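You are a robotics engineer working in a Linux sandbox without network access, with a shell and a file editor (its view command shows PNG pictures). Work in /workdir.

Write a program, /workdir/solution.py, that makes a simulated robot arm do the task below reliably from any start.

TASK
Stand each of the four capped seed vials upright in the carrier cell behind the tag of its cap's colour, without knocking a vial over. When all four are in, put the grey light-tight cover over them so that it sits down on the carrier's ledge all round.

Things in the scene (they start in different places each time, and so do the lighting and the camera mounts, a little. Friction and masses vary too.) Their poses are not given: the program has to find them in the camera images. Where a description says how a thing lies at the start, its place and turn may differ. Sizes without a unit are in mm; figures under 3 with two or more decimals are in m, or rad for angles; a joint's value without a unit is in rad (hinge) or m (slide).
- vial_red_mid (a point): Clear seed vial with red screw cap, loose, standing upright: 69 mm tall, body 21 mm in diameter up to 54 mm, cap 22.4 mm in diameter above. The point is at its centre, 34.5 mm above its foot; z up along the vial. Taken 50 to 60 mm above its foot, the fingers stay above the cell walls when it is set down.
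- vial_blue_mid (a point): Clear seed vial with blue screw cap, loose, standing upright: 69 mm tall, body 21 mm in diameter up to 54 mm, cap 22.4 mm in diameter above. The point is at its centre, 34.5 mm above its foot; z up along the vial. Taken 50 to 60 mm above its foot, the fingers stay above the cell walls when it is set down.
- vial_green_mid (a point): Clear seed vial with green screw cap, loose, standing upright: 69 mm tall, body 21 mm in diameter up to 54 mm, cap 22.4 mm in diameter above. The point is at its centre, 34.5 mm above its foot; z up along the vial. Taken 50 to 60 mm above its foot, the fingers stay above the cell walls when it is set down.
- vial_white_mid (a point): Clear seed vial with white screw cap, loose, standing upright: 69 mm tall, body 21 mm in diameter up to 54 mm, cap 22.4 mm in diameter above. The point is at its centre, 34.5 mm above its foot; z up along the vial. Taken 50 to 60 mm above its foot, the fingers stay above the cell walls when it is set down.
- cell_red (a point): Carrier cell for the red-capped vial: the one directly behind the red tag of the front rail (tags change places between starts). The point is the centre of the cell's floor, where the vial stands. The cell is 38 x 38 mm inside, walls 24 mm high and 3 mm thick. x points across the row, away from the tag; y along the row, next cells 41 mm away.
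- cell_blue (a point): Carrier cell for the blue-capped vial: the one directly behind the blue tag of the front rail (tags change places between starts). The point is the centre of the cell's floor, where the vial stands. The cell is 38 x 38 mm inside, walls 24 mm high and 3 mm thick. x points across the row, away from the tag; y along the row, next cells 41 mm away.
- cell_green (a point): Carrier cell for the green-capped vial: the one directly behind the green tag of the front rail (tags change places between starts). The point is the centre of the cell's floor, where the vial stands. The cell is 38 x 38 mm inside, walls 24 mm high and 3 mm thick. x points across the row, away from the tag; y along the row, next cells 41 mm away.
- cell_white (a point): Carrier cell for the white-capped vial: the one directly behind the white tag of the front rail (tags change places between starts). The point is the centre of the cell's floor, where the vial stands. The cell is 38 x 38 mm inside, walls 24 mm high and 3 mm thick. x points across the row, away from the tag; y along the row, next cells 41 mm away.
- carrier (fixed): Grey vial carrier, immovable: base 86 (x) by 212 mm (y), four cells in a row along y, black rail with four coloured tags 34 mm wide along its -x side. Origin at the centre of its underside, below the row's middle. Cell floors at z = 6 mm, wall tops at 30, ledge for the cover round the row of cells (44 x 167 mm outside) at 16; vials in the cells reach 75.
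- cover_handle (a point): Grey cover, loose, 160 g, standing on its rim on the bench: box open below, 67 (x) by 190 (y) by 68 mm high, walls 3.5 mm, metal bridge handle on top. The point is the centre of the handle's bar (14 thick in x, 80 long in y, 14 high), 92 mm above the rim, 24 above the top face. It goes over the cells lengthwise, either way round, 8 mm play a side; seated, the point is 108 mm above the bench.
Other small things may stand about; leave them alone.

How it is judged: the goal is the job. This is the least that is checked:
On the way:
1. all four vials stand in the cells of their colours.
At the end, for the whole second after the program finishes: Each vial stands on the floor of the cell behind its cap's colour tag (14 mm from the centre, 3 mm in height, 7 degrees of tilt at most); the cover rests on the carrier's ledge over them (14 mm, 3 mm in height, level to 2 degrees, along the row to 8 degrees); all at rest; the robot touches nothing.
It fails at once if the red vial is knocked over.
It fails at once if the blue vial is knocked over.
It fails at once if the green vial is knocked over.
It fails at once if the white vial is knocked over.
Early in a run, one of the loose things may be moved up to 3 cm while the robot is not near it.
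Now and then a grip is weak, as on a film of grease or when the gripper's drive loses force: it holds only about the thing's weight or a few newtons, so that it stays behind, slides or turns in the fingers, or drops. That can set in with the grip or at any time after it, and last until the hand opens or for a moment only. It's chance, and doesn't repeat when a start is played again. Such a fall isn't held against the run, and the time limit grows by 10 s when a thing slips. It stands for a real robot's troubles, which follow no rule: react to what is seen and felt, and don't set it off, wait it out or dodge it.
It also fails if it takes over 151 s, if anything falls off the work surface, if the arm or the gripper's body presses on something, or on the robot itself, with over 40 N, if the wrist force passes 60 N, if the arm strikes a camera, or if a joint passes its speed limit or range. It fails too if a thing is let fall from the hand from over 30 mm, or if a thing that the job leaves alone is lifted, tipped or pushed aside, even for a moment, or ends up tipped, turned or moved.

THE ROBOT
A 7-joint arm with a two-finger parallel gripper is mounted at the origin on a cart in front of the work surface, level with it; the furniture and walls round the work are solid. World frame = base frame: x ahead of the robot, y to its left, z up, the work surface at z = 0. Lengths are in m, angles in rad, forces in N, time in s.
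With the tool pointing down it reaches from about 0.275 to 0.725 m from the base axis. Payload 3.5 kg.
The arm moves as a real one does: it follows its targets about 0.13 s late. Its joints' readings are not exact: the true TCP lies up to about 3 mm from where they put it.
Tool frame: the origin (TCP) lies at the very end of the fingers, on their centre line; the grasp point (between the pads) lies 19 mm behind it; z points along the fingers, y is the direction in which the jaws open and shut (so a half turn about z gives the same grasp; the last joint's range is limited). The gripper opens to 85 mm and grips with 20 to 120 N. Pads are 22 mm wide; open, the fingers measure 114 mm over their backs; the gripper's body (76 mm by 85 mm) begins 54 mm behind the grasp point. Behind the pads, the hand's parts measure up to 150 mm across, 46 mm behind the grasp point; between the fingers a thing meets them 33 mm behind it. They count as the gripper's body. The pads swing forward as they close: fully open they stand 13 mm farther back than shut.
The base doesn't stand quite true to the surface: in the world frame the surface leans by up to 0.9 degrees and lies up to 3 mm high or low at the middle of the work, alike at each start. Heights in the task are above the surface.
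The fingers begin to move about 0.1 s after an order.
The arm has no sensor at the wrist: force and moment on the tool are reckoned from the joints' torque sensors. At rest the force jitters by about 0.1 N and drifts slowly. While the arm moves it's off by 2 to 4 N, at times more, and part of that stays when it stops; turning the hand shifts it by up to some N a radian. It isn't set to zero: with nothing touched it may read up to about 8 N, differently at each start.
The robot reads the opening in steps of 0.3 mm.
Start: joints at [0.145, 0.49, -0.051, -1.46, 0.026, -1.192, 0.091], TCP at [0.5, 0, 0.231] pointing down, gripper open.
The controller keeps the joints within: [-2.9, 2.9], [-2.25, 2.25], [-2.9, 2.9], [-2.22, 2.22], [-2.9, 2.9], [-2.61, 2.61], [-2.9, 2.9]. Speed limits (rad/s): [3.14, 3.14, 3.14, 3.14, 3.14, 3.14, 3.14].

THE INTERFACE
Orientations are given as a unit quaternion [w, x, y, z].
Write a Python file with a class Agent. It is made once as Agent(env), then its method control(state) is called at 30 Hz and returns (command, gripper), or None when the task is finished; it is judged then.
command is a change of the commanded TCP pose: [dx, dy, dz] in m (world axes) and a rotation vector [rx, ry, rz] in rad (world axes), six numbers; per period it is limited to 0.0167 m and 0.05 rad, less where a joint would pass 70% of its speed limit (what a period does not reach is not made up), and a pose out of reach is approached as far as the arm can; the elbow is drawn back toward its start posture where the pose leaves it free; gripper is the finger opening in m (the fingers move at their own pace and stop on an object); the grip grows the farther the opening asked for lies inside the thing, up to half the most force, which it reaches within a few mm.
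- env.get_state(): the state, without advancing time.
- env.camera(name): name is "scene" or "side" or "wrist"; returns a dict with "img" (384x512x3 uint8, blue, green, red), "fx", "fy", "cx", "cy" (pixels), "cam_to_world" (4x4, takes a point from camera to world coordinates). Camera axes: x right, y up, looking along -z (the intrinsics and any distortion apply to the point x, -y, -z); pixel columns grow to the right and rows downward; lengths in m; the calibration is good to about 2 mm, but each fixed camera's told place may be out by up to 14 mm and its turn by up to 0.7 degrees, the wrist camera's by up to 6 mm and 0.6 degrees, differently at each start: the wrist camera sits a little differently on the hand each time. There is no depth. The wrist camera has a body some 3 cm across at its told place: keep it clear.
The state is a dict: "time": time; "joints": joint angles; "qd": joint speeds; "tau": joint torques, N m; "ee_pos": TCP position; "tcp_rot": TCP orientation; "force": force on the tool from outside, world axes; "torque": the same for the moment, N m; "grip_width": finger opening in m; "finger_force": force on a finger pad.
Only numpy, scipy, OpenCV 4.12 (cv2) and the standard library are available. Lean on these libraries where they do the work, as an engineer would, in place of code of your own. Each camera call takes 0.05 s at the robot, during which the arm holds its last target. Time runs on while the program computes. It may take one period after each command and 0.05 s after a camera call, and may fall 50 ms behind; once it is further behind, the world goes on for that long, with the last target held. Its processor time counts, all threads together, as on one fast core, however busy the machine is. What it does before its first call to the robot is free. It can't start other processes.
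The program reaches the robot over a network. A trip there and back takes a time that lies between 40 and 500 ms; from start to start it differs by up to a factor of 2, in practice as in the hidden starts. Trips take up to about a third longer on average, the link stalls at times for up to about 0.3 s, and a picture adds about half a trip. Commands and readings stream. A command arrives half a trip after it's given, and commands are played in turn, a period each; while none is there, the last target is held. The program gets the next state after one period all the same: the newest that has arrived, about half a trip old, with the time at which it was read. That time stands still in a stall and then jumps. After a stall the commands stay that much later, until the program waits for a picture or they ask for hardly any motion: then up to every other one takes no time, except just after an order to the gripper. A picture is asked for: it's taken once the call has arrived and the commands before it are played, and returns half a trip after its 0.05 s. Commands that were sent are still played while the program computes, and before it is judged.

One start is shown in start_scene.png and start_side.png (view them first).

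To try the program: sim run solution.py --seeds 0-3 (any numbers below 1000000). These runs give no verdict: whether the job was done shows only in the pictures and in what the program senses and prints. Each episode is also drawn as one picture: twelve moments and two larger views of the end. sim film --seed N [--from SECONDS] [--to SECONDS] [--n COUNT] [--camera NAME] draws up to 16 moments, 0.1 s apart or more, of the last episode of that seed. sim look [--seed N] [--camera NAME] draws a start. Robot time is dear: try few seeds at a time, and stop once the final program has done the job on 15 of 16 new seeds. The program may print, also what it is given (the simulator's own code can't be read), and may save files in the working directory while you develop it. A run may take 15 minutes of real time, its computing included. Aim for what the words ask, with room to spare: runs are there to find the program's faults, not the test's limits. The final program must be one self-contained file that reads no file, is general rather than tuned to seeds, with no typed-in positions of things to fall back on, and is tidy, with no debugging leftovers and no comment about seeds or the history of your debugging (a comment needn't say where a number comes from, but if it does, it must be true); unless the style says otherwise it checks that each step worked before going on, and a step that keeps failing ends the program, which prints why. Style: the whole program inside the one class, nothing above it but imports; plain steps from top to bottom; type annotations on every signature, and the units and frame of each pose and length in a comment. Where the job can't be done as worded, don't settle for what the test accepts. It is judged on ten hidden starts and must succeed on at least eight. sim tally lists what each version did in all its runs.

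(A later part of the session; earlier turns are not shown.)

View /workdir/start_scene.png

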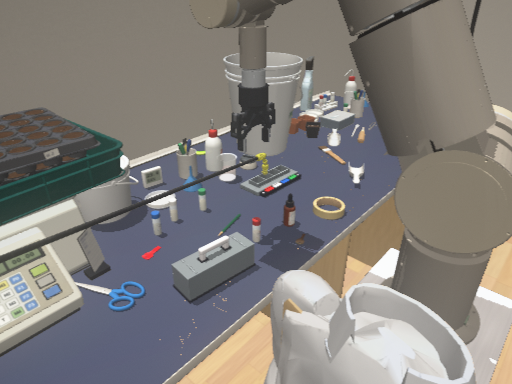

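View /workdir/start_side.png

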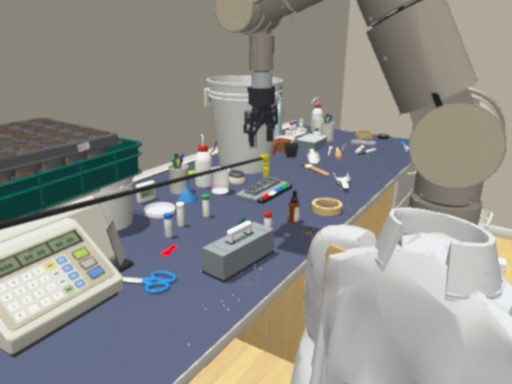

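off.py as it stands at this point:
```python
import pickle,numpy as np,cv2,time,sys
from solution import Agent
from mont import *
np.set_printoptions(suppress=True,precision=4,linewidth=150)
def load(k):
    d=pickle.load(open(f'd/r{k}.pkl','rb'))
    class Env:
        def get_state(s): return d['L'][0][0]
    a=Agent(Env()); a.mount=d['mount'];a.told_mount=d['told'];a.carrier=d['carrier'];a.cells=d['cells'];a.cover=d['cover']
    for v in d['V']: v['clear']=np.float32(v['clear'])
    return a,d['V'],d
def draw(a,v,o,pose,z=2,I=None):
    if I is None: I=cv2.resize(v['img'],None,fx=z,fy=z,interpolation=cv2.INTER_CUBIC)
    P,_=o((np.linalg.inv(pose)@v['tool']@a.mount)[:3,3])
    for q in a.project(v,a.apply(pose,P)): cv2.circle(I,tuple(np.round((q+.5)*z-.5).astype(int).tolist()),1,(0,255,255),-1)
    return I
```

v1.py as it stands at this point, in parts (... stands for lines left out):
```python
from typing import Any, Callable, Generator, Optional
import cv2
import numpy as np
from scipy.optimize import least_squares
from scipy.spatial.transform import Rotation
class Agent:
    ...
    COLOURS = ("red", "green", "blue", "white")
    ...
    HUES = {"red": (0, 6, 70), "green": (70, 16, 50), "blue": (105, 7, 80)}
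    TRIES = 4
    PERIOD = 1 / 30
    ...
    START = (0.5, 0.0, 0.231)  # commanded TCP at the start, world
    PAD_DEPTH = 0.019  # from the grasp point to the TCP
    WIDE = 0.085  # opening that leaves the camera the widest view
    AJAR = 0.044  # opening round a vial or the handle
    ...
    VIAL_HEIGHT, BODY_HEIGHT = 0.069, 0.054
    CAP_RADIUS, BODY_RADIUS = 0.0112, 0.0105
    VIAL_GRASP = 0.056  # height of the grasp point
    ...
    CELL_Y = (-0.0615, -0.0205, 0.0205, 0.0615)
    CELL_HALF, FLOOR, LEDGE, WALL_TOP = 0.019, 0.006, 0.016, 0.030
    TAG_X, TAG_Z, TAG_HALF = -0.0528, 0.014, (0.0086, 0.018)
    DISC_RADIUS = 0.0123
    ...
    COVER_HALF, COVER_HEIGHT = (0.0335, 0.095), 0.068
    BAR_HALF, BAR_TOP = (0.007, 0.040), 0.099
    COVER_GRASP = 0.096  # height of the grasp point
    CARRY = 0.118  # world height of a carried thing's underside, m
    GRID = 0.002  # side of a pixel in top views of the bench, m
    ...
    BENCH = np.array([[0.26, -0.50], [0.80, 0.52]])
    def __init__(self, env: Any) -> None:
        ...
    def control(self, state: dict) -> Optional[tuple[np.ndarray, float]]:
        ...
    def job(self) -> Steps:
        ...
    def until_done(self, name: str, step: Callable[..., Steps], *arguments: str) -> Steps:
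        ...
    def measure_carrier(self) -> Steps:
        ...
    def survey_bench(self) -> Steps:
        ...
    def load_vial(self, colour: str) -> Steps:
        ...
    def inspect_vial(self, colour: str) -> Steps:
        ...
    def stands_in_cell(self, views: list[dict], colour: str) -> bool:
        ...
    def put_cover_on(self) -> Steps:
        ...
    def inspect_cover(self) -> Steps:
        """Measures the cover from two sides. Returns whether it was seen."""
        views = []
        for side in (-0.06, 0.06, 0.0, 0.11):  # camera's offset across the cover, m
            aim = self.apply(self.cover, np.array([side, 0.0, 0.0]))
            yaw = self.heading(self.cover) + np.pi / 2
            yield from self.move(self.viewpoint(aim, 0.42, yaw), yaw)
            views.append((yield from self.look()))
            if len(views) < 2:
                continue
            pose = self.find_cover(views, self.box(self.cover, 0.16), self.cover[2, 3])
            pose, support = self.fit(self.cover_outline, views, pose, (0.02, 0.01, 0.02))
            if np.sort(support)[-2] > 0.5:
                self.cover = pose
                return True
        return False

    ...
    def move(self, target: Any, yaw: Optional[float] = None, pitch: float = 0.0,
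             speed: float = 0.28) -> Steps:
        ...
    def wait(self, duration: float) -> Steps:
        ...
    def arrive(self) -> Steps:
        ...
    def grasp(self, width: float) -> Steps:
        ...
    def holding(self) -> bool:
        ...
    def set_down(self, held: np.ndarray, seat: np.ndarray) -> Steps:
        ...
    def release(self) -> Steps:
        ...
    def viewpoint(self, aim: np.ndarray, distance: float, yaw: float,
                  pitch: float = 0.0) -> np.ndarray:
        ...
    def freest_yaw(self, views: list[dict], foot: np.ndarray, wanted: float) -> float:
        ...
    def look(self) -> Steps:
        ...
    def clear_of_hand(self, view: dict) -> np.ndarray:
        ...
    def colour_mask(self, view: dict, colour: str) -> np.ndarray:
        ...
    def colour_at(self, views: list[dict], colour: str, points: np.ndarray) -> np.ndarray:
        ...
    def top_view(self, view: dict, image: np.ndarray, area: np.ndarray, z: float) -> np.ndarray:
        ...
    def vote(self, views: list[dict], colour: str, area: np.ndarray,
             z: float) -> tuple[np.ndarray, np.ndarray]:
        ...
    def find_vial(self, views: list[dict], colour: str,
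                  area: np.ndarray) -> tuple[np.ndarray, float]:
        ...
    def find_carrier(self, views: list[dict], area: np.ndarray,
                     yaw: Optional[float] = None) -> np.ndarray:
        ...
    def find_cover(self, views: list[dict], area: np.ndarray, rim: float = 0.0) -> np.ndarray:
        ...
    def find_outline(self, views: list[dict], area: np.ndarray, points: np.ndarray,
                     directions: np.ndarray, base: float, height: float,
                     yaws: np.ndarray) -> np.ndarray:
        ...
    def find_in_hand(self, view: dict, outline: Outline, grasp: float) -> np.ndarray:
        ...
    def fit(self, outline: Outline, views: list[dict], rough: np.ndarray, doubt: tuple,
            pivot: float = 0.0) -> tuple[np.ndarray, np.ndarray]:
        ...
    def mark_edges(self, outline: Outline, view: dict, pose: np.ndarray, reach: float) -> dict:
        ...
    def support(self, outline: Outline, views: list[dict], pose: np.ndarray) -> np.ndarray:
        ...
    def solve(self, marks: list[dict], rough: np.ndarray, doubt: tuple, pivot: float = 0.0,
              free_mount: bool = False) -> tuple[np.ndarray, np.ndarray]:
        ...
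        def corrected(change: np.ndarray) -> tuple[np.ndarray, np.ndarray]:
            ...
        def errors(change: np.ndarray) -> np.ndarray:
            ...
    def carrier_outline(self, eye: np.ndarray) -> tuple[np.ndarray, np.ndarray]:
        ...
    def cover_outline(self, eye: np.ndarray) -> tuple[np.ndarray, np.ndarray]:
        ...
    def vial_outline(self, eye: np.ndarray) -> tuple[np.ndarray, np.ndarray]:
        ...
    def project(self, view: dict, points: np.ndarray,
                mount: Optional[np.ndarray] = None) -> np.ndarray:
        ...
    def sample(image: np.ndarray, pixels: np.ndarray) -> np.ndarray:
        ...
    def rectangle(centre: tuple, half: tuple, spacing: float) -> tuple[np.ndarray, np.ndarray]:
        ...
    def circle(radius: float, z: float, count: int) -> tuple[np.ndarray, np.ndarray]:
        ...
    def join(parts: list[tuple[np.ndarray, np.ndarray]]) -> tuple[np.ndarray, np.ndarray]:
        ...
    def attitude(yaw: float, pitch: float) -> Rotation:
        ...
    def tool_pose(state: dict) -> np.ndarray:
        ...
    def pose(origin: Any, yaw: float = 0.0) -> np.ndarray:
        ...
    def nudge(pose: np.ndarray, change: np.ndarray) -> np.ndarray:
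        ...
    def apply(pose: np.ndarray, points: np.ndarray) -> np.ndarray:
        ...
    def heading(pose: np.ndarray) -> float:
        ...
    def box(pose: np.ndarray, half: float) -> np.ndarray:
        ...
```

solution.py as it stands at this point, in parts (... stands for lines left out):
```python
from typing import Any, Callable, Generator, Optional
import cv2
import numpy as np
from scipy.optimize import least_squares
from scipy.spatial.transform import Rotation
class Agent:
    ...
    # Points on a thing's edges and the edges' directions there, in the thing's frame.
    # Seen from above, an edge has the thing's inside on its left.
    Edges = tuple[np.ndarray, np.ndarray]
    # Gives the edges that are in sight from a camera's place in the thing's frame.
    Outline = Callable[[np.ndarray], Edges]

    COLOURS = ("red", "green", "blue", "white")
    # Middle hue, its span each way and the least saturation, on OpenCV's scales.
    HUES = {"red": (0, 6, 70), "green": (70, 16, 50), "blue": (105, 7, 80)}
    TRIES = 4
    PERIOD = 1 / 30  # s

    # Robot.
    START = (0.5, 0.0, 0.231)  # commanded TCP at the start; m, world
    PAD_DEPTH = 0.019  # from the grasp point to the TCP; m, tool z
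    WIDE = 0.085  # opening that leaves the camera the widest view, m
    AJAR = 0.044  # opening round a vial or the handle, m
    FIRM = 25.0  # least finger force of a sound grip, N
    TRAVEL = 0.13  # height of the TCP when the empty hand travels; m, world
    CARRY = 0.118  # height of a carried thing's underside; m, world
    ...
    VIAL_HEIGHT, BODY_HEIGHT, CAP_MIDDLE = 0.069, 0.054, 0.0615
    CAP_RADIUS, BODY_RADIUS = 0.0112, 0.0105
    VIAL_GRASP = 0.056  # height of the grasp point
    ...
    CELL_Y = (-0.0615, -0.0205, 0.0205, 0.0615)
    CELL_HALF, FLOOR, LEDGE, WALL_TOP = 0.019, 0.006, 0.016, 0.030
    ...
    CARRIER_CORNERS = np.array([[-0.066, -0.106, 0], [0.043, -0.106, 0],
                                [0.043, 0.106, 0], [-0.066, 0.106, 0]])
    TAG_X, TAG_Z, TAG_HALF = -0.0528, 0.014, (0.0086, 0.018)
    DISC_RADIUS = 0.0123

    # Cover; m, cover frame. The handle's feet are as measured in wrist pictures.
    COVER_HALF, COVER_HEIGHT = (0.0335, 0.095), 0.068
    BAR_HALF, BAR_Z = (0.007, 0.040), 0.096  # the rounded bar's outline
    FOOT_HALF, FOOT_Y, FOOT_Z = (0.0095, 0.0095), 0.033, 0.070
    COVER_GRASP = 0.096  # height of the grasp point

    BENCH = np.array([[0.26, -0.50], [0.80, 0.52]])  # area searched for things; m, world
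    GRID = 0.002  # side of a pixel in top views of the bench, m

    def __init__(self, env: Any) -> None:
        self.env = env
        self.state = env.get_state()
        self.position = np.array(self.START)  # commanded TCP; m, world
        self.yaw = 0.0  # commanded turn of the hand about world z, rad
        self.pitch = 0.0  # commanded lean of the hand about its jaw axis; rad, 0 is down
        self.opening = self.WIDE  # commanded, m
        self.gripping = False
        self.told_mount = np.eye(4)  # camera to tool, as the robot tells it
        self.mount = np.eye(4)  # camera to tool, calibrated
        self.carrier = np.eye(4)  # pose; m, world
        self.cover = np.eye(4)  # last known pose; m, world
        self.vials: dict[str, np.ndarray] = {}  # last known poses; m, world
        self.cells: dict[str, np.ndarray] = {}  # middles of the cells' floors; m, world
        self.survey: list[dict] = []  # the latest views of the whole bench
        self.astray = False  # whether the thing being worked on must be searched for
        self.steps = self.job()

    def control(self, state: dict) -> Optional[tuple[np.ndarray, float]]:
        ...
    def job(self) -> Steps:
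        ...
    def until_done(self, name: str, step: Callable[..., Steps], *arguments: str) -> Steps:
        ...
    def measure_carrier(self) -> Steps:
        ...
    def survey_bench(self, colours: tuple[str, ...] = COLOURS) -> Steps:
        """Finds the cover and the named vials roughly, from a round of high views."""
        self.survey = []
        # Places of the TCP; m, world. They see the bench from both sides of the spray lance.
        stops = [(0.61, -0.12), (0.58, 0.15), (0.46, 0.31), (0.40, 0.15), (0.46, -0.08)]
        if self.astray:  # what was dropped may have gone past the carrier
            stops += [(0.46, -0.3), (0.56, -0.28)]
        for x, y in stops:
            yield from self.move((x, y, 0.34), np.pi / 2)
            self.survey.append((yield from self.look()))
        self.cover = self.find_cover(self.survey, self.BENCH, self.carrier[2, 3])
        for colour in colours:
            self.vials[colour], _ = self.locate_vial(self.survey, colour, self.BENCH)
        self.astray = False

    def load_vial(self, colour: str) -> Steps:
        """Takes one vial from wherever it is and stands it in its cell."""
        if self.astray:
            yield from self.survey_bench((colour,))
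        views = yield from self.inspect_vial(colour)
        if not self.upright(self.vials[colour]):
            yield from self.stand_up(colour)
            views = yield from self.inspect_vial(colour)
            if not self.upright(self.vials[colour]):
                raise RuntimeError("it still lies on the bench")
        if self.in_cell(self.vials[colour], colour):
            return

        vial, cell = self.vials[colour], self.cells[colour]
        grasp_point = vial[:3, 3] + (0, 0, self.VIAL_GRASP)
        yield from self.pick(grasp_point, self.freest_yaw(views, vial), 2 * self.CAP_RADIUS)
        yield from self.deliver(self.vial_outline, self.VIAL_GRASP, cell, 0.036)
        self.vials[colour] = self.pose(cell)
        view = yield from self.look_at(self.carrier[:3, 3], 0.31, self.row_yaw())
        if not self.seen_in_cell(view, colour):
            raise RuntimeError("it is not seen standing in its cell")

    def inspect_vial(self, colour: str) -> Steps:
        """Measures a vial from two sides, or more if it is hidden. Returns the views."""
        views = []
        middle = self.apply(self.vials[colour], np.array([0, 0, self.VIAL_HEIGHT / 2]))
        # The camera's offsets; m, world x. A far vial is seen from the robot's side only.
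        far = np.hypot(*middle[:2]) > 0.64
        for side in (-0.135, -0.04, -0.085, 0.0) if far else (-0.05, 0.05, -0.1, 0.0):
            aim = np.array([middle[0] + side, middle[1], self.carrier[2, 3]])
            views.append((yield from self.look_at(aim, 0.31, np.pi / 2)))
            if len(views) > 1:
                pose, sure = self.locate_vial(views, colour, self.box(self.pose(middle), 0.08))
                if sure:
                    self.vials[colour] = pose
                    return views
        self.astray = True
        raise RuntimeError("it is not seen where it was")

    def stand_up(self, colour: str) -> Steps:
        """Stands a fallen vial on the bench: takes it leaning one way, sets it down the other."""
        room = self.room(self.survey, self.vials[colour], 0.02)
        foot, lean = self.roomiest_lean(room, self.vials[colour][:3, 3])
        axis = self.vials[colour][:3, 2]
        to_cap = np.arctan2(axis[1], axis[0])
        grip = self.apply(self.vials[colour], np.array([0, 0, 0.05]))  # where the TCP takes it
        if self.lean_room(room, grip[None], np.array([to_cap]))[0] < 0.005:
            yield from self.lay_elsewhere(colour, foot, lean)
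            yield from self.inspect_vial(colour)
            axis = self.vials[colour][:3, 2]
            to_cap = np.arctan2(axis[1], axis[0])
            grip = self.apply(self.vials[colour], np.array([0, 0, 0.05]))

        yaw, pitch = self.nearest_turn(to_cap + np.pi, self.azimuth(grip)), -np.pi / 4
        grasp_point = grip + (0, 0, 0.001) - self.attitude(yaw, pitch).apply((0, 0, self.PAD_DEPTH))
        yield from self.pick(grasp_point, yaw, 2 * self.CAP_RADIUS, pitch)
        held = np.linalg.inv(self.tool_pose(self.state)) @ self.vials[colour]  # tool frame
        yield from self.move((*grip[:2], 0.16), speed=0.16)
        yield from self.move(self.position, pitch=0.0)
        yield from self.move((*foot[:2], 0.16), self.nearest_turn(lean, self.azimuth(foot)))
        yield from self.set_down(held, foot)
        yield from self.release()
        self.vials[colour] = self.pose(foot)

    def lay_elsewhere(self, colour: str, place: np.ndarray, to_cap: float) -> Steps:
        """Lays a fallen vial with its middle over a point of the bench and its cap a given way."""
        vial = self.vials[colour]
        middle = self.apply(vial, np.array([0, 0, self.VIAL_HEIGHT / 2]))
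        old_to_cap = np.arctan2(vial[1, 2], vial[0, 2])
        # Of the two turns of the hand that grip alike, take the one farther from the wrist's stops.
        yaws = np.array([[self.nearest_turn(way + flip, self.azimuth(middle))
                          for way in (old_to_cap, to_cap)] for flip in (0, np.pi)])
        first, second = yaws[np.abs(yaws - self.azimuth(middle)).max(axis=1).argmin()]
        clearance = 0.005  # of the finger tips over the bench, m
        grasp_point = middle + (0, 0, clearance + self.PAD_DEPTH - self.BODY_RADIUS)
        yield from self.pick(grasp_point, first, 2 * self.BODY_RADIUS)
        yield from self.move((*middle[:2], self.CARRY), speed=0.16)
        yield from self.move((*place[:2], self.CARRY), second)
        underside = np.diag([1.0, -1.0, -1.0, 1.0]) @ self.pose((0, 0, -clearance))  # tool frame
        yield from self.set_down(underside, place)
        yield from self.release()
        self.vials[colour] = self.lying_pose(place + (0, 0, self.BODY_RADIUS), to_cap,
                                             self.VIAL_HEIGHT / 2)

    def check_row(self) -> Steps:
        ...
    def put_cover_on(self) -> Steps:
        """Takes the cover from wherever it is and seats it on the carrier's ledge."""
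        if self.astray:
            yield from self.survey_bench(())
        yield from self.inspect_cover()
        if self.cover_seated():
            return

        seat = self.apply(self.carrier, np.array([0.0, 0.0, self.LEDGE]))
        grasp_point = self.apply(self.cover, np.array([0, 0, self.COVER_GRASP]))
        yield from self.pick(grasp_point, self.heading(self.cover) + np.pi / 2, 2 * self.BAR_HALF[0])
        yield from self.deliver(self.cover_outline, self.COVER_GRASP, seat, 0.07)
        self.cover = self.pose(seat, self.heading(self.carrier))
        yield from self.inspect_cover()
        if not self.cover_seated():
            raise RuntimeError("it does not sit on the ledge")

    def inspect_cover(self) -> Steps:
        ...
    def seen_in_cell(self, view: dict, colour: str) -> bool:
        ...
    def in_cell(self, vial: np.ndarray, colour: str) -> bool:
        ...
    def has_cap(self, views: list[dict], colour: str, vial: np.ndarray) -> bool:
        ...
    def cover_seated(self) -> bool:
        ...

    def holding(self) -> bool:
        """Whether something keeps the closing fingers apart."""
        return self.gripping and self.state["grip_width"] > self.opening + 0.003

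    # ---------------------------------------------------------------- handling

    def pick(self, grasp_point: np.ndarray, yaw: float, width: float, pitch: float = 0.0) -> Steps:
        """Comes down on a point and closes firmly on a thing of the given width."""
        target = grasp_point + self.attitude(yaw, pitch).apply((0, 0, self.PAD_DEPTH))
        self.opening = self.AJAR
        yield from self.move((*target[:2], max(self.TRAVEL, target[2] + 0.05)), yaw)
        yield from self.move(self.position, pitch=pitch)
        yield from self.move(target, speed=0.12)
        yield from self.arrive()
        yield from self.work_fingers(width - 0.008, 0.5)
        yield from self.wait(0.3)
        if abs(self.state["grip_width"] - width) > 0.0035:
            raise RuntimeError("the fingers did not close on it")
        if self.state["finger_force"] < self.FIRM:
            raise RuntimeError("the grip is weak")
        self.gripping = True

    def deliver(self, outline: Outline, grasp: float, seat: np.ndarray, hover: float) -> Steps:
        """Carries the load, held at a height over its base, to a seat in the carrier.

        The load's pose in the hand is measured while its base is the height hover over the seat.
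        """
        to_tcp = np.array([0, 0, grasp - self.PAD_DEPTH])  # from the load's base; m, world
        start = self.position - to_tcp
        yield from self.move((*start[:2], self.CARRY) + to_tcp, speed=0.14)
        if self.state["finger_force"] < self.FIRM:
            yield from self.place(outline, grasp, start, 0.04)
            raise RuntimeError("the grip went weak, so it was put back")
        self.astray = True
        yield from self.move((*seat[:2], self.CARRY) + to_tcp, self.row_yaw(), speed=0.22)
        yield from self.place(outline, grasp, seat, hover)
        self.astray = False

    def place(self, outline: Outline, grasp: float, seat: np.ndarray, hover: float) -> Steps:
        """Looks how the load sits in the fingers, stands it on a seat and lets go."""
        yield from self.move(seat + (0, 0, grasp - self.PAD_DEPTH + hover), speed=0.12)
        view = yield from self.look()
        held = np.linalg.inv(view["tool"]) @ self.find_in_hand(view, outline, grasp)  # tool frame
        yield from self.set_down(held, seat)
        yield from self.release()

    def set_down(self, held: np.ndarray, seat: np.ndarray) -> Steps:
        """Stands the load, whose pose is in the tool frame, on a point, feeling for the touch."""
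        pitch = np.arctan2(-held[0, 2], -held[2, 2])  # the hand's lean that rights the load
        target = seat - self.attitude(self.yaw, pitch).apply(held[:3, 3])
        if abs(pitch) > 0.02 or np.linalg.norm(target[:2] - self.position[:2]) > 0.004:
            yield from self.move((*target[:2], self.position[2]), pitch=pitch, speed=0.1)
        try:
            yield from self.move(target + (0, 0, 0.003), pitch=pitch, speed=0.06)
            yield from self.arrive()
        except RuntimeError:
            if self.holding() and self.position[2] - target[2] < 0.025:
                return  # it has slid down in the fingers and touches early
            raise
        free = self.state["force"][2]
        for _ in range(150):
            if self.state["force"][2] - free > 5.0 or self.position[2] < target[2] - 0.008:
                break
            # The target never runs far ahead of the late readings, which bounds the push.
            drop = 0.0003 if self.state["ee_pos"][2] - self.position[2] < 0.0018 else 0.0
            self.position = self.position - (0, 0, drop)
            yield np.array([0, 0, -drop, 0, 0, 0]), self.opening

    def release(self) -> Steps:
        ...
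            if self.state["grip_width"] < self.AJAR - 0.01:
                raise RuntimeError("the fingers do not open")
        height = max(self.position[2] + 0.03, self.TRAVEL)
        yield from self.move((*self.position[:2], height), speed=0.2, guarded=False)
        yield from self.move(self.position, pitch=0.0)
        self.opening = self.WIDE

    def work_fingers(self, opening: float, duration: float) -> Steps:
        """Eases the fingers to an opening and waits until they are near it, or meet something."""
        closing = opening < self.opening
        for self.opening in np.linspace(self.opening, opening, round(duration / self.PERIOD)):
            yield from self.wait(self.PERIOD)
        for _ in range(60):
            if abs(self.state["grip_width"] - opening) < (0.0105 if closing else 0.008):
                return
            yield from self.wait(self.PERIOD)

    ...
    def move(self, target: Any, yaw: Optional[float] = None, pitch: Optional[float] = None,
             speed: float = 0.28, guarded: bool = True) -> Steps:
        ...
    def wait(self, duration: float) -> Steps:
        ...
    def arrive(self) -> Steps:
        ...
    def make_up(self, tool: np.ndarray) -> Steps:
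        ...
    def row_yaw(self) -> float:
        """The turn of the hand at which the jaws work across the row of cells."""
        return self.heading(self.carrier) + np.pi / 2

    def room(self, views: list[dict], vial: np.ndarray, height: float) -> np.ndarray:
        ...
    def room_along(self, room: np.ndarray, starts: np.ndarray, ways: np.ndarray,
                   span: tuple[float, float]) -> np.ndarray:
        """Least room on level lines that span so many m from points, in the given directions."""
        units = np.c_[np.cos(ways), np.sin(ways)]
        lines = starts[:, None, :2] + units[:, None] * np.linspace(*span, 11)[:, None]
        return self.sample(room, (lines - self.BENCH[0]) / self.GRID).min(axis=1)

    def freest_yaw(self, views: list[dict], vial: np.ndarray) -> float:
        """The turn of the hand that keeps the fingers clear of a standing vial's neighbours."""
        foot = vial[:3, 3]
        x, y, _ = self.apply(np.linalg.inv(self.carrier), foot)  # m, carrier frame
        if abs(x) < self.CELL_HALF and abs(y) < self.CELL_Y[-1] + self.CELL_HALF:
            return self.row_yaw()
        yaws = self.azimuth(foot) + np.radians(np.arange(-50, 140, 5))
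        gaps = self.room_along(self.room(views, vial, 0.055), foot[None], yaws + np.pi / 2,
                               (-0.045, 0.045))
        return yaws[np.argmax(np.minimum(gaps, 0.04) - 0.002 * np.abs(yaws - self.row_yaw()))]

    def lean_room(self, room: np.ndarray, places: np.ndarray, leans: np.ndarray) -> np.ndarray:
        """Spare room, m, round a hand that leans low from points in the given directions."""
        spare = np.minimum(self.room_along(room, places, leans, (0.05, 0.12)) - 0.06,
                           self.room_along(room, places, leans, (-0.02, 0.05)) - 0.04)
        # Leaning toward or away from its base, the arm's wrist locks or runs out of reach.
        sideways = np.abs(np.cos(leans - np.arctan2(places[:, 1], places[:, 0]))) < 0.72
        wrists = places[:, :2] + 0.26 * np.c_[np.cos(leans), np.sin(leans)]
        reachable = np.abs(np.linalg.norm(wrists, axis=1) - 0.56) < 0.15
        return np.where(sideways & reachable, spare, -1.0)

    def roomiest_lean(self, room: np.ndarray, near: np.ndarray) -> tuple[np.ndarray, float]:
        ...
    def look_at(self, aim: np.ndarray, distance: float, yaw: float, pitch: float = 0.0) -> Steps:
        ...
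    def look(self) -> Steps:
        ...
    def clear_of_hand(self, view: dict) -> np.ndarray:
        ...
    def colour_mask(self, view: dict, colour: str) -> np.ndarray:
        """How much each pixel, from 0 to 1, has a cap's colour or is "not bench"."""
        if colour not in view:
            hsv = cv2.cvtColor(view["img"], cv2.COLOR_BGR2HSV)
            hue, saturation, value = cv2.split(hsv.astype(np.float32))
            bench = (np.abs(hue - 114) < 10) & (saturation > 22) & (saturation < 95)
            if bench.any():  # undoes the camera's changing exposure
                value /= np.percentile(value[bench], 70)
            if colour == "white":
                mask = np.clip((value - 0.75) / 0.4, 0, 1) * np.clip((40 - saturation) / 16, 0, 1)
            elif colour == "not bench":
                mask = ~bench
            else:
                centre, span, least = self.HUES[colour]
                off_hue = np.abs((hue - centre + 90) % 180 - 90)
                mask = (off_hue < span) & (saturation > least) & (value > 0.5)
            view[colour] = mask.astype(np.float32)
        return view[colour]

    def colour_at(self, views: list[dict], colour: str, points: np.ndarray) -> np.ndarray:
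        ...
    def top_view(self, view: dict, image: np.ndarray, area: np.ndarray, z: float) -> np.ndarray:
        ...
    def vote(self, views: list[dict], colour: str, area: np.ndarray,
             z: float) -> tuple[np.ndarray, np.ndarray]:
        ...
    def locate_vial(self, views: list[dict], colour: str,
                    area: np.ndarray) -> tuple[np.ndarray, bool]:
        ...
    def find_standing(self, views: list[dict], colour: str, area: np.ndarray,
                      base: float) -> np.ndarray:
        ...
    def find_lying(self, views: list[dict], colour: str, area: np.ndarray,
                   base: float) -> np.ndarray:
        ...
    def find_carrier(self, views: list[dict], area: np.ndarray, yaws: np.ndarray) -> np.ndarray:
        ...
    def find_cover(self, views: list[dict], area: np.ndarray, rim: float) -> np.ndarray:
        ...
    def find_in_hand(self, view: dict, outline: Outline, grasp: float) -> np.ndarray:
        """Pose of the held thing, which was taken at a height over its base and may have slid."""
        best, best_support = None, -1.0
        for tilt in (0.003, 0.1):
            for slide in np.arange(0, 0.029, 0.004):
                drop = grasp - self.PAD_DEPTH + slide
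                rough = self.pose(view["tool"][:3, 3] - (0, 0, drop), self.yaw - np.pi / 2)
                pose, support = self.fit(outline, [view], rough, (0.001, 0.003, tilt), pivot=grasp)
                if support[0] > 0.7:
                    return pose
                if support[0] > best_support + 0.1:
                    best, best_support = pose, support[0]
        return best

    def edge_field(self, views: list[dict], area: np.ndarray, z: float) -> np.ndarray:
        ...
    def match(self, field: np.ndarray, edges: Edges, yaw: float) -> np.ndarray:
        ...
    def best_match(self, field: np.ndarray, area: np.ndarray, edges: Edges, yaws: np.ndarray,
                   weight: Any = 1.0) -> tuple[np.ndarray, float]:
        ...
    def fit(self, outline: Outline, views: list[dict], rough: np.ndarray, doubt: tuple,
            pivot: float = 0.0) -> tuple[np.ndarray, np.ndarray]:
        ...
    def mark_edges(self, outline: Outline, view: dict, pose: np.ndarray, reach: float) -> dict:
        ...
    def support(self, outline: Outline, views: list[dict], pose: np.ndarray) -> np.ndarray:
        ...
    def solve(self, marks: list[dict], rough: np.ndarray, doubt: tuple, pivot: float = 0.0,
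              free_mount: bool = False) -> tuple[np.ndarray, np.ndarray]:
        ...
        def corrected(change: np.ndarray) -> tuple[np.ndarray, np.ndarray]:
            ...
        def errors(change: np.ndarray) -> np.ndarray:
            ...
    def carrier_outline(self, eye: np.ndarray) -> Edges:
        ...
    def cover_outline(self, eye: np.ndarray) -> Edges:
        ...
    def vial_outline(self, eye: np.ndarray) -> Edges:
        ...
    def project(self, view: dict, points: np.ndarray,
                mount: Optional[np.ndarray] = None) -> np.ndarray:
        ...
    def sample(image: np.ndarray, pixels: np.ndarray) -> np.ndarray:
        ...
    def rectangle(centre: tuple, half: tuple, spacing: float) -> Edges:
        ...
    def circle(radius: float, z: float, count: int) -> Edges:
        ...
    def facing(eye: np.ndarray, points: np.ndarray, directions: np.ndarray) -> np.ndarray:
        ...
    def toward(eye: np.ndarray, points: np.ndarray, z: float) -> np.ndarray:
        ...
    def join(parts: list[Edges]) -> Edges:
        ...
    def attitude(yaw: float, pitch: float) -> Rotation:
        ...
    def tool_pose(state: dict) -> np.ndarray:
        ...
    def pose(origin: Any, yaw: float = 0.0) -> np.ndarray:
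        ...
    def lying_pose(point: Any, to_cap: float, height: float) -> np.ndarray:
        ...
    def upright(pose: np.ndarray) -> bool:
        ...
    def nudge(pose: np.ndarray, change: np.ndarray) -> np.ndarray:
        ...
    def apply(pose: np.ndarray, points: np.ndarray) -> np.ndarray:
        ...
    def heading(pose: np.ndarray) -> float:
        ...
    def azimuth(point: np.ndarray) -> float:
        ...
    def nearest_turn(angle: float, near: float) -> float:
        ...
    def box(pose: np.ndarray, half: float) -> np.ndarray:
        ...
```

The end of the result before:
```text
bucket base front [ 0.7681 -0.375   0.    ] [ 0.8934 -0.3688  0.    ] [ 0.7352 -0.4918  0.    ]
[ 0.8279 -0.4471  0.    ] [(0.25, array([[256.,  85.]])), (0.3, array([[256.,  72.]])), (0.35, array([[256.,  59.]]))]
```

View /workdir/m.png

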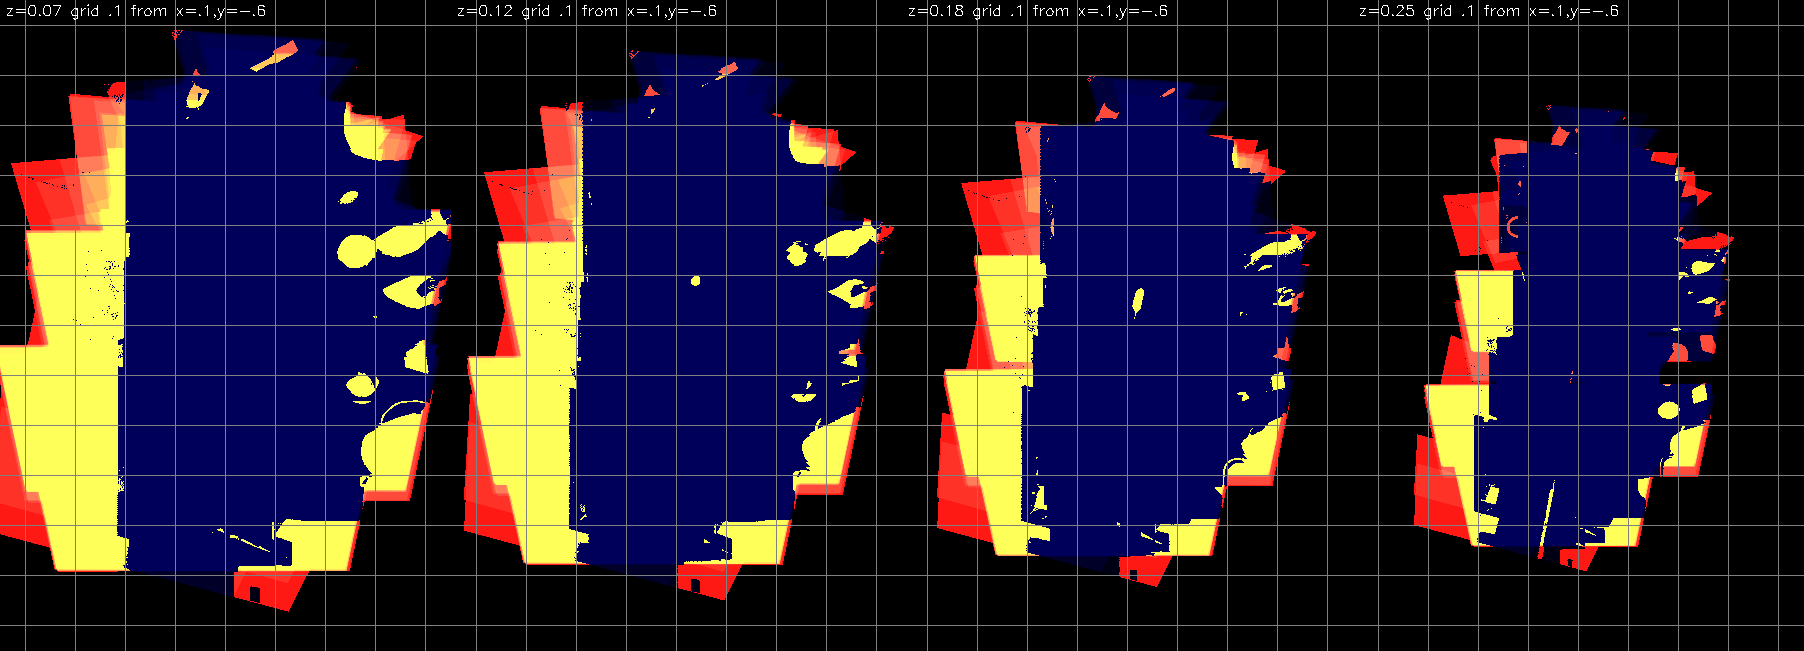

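```bash
cd /workdir; python3 - <<'E'
s=open('solution.py').read()
def rep(a,b):
    global s
    assert s.count(a)==1,a
    s=s.replace(a,b)
def cut(a,b,new):
    global s
    i=s.index(a);j=s.index(b,i);s=s[:i]+new+s[j:]
rep("""    # Middle hue, its span each way and the least saturation, on OpenCV's scales.
    HUES = {"red": (0, 6, 70), "green": (70, 16, 50), "blue": (105, 7, 80)}
""","""    # Middle hue, its span each way and least saturation, on OpenCV's scales; least brightness,
    # as a share of the bench's.
    HUES = {"red": (0, 6, 70, 0.5), "green": (70, 16, 50, 0.5), "blue": (105, 7, 80, 0.5),
            "crate": (86, 9, 70, 0.2)}
""")
rep("centre, span, least = self","centre, span, least_saturation, least_value = self")
rep("(saturation > least) & (value > 0.5)","(saturation > least_saturation) & (value > least_value)")
rep("has a cap's colour or is","has a named colour or is")
rep("""    BENCH = np""","""    CRATE_RIM = 0.19  # height of the crate that overhangs the bench, as triangulated; m, world
    LEAN = 0.35  # lean of the hand that takes a vial from beside the crate, rad
    BENCH = np""")
rep("""        self.astray = False  # whether""","""        self.headroom = np.zeros((1, 1), np.float32)  # top view of the distance to the crate, m
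        self.astray = False  # whether""")
rep("(0.58, 0.15), (0.46, 0.31)","(0.58, 0.18), (0.49, 0.30)")
rep('"""Finds the cover and the named vials roughly, from','"""Finds the crate, the cover and the named vials roughly, from')
rep("""        self.cover = self.find_cover(self.survey""","""        self.headroom = self.room_by_crate(self.survey)
        self.cover = self.find_cover(self.survey""")
rep("""        yield from self.pick(grasp_point, self.freest_yaw(views, vial), 2 * self.CAP_RADIUS)
""","""        yield from self.pick(grasp_point, *self.freest_grasp(views, vial), 2 * self.CAP_RADIUS)
""")
rep("(-0.135, -0.04, -0.085, 0.0) if far else (-0.05, 0.05, -0.1, 0.0)","(-0.045, -0.135, -0.09, -0.18) if far else (0.05, -0.05, 0.0, -0.1)")
rep("self.pick(grasp_point, yaw, 2 * self.CAP_RADIUS, pitch)","self.pick(grasp_point, yaw, pitch, 2 * self.CAP_RADIUS)")
rep("self.pick(grasp_point, first, 2","self.pick(grasp_point, first, 0.0, 2")
rep("""        yield from self.pick(grasp_point, self.heading(self.cover) + np.pi / 2, 2 * self.BAR_HALF[0])
""","""        yaw = self.heading(self.cover) + np.pi / 2
        yield from self.pick(grasp_point, yaw, 0.0, 2 * self.BAR_HALF[0])
""")
rep("yaw: float, width: float, pitch: float = 0.0)","yaw: float, pitch: float, width: float)")
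rep("""        yield from self.move((*target[:2], max(self.TRAVEL, target[2] + 0.05)), yaw)
        yield from self.move(self.position, pitch=pitch)
""","""        yield from self.move(self.position, yaw)
        rise = max(self.TRAVEL - target[2], 0.05)
        yield from self.move(target + rise * self.way_up(yaw, pitch), pitch=pitch)
""")
rep("""        to_tcp = np.array([0, 0, grasp - self.PAD_DEPTH])  # from the load's base; m, world
        start = self.position - to_tcp
        yield from self.move((*start[:2], self.CARRY) + to_tcp, speed=0.14)
""","""        start = self.position - self.base_to_tcp(grasp, self.yaw)
        lift = (self.CARRY - start[2]) * self.way_up(self.yaw, self.pitch)
        yield from self.move(self.position + lift, speed=0.14)
""")
rep("""        yield from self.move((*seat[:2], self.CARRY) + to_tcp, self.row_yaw(), speed=0.22)
""","""        yaw = self.row_yaw()
        yield from self.move((*seat[:2], self.CARRY) + self.base_to_tcp(grasp, yaw), yaw, speed=0.22)
""")
rep("seat + (0, 0, grasp - self.PAD_DEPTH + hover), speed","seat + (0, 0, hover) + self.base_to_tcp(grasp, self.yaw), speed")
rep("""                drop = grasp - self.PAD_DEPTH + slide
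                rough = self.pose(view["tool"][:3, 3] - (0, 0, drop), self.yaw - np.pi / 2)
""","""                base = view["tool"][:3, 3] - self.base_to_tcp(grasp + slide, self.yaw)
                rough = self.pose(base, self.yaw - np.pi / 2)
""")
rep('''    def work_fingers''','''    def base_to_tcp(self, grasp: float, yaw: float) -> np.ndarray:
        """From the base of an upright load, held at a height over it, to the TCP; m, world."""
        return self.attitude(yaw, self.pitch).apply((0, 0, self.PAD_DEPTH)) + (0, 0, grasp)

    def way_up(self, yaw: float, pitch: float) -> np.ndarray:
        """The hand's way per metre of rise: back along its fingers, unless it leans far."""
        slant = np.tan(pitch) if abs(pitch) <= self.LEAN else 0.0
        return np.array([slant * np.cos(yaw), slant * np.sin(yaw), 1.0])

    def work_fingers''')
rep('''        """The turn of the hand at which the jaws work across the row of cells."""
        return self.heading(self.carrier) + np.pi / 2
''','''        """The nearer of the two turns of the hand at which the jaws work across the row."""
        along = self.heading(self.carrier)
        return along + (np.pi / 2 if self.yaw > along else -np.pi / 2)

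    def room_by_crate(self, views: list[dict]) -> np.ndarray:
        """Top view of the distance, m, to the crate's rim or to the tall things at the back."""
        share, _ = self.vote(views, "crate", self.BENCH, self.CRATE_RIM)
        taken = np.uint8(cv2.blur(share, (7, 7)) > 0.35)
        taken[:, -1] = 1
        return cv2.distanceTransform(1 - taken, cv2.DIST_L2, 5) * self.GRID
''')
cut("    def freest_yaw","    def lean_room",'''    def freest_grasp(self, views: list[dict], vial: np.ndarray) -> tuple[float, float]:
        """The hand's yaw and pitch that keep it clear of a standing vial's neighbours."""
        foot = vial[:3, 3]
        x, y, _ = self.apply(np.linalg.inv(self.carrier), foot)  # m, carrier frame
        if abs(x) < self.CELL_HALF and abs(y) < self.CELL_Y[-1] + self.CELL_HALF:
            return self.row_yaw(), 0.0
        turns = self.azimuth(foot) + np.radians(np.arange(-145, 146, 5))
        yaws, pitches = (grid.ravel() for grid in np.meshgrid(turns, (0, self.LEAN, -self.LEAN)))
        slants = np.tan(pitches)[:, None] * np.c_[np.cos(yaws), np.sin(yaws)]  # m per m of rise

        # Spare room, m, at the caps' height: for the fingers, and for the vial on its way up.
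        room = self.room(views, vial, 0.055)
        low = np.minimum(self.room_along(room, foot[None], yaws + np.pi / 2, (-0.045, 0.045)),
                         self.room_along(room, foot[:2] + 0.09 * slants, yaws, (0, 0))) - 0.015
        # Spare room, m, at the crate's rim: for the knuckles, the body and the camera.
        axes = foot[:2] + (self.CRATE_RIM - self.VIAL_GRASP) * slants
        high = np.min([self.room_along(self.headroom, axes, yaws + turn, span) - radius
                       for turn, span, radius in ((np.pi / 2, (-0.055, 0.055), 0.022),
                                                  (0.0, (0.0, 0.0), 0.047),
                                                  (0.0, (0.0, 0.072), 0.026))], axis=0)
        effort = 0.002 * np.abs(yaws - self.row_yaw()) + 0.02 * np.abs(pitches)
        best = np.argmax(np.minimum(low, 0.025) + np.minimum(high, 0.025) - effort - (high < 0.008))
        if high[best] < 0.008:
            raise RuntimeError("it stands too close to the crate")
        return yaws[best], pitches[best]

''')
rep("on a point and closes","on a world point and closes")
open('solution.py','w').write(s)
t=open('tail.py').read()
t=t.replace("    def set_down","    def freest_grasp(s,v,p):\n        r=super().freest_grasp(v,p); s.P(' grasp',np.round(r,2),'crate',s.sample(s.headroom,((np.array([p[:2,3],[.66,.24]])-s.BENCH[0])/s.GRID)).round(3)); return r\n    def set_down")
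open('tail.py','w').write(t)
E
python3 - <<'E'
from off import *
im=[]
for k in (2073,2171,5674,1421,9558,30689,3373,6605):
    a,V,d=load(k);a.headroom=a.room_by_crate(V[4:9]);a.yaw=np.pi/2;im.append(np.uint8(np.clip(a.headroom*2000,0,255)))
    print(k,[np.round(a.freest_grasp([V[4]],a.pose((x,y,0))),2).tolist() for x,y in ((.663,.257),(.663,.217),(.68,.197),(.64,.25),(.6,.28),(.71,.1),(.55,.15))])
mont(im,4)
E
cat solution.py tail.py > dbg.py; sim run dbg.py --seeds 9
```

View /workdir/m.png

```text
2073 [[2.9, 0.35], [2.06, -0.35], [-1.2, 0.0], [1.77, -0.35], [0.96, 0.0], [1.8, 0.35], [1.4, 0.0]]
2171 [[2.73, 0.35], [1.89, -0.35], [-1.2, 0.0], [1.59, -0.35], [1.05, 0.0], [2.32, 0.0], [1.49, 0.0]]
5674 [[2.9, 0.35], [1.97, -0.35], [-1.2, 0.0], [1.77, -0.35], [1.05, 0.0], [2.32, 0.0], [1.4, 0.0]]
1421 [[2.81, 0.35], [1.89, -0.35], [-1.2, 0.0], [1.86, -0.35], [2.44, 0.0], [2.23, 0.0], [1.84, 0.0]]
9558 [[2.9, 0.35], [1.89, -0.35], [-1.2, 0.0], [1.77, -0.35], [1.05, 0.0], [-0.03, -0.35], [1.66, 0.0]]
30689 [[2.9, 0.35], [1.89, -0.35], [-1.2, 0.0], [1.68, -0.35], [2.53, 0.0], [0.05, -0.35], [1.31, 0.0]]
3373 [[2.9, 0.35], [2.06, -0.35], [-1.29, 0.0], [1.77, -0.35], [2.44, 0.0], [2.32, 0.0], [1.75, 0.0]]
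6605 [[2.9, 0.35], [1.97, -0.35], [1.77, -0.35], [1.77, -0.35], [2.27, 0.0], [1.62, 0.0], [1.75, 0.0]]
seed 9: ran (101.26 s, 3.09 s of it while the program computed)
  peaks (forces smoothed over 0.04 s; joint_speed as a share of its limit): {'wrist_N': 12.9, 'joint_speed': 0.64}
  printed:
    [8.1] carrier [ 0.6058 -0.235  -0.0032] 0.189 mount [ 0.0006 -0.0033  0.0036] lag 0.23
    [19.6]  vial red True [ 0.6913  0.0502 -0.0064] [-0.  0.  1.] [0.96 0.98]
    [19.6]  grasp [ 0.25 -0.35] crate [0.109 0.048]
    [29.3]  down held [-0.0216 -0.0008  0.0366] [ 0.34 -0.  ] [0.71] touch -0.0029 59
    [34.5]  vial green True [ 0.4705  0.0697 -0.0046] [-0.  0.  1.] [0.83 0.92]
    [34.5]  grasp [1.72 0.  ] crate [0.3   0.048]
    [42.2]  down held [-0.0028 -0.0014  0.0362] [0.04 0.  ] [0.93] touch 0.002 59
    [47.6]  vial blue True [ 0.6624  0.2573 -0.0074] [-0.  0.  1.] [0.88 0.98]
    [47.6]  grasp [2.81 0.35] crate [0.034 0.048]
    [57.4]  down held [ 0.0177 -0.0018  0.035 ] [-0.34  0.  ] [0.79] touch 0.0002 59
    [62.6]  vial white True [ 0.6674 -0.0535 -0.0054] [-0.  0.  1.] [0.94 1.  ]
    [62.6]  grasp [1.49 0.  ] crate [0.133 0.048]
    [65.2]  WEAK [ 0.6675 -0.052   0.0317] 17.5
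    [69.6]  down held [-0.0027 -0.0013  0.0386] [0. 0.] [0.97] touch -0.0063 11
    70.7 s, white vial: the grip went weak, so it was put back
    [73.1]  vial white True [ 0.6695 -0.0516 -0.0054] [-0.  0.  1.] [0.94 1.  ]
    [73.1]  grasp [1.41 0.  ] crate [0.131 0.048]
    [80.1]  down held [-0.0017 -0.0007  0.0382] [0. 0.] [0.86] touch -0.0019 59
    [82.8]  cell red True [0.69]
    [86.5]  cover [ 0.4609  0.2457 -0.0091] [-0.003   0.0057] 0.13 [0.99 0.98]
    [96.1]  down held [ 0.0002 -0.0013  0.077 ] [-0. -0.] [0.61] touch -0.0021 59
    [99.5]  cover [ 0.6087 -0.2359  0.0136] [-0.0016 -0.0038] 0.19 [0.95 0.92]
    Done at 99.5 s: four vials in their cells, cover seated.
    saved 6605
seed 9 drawn, picture: /workdir/pics/film_14_9.png
1 run
```

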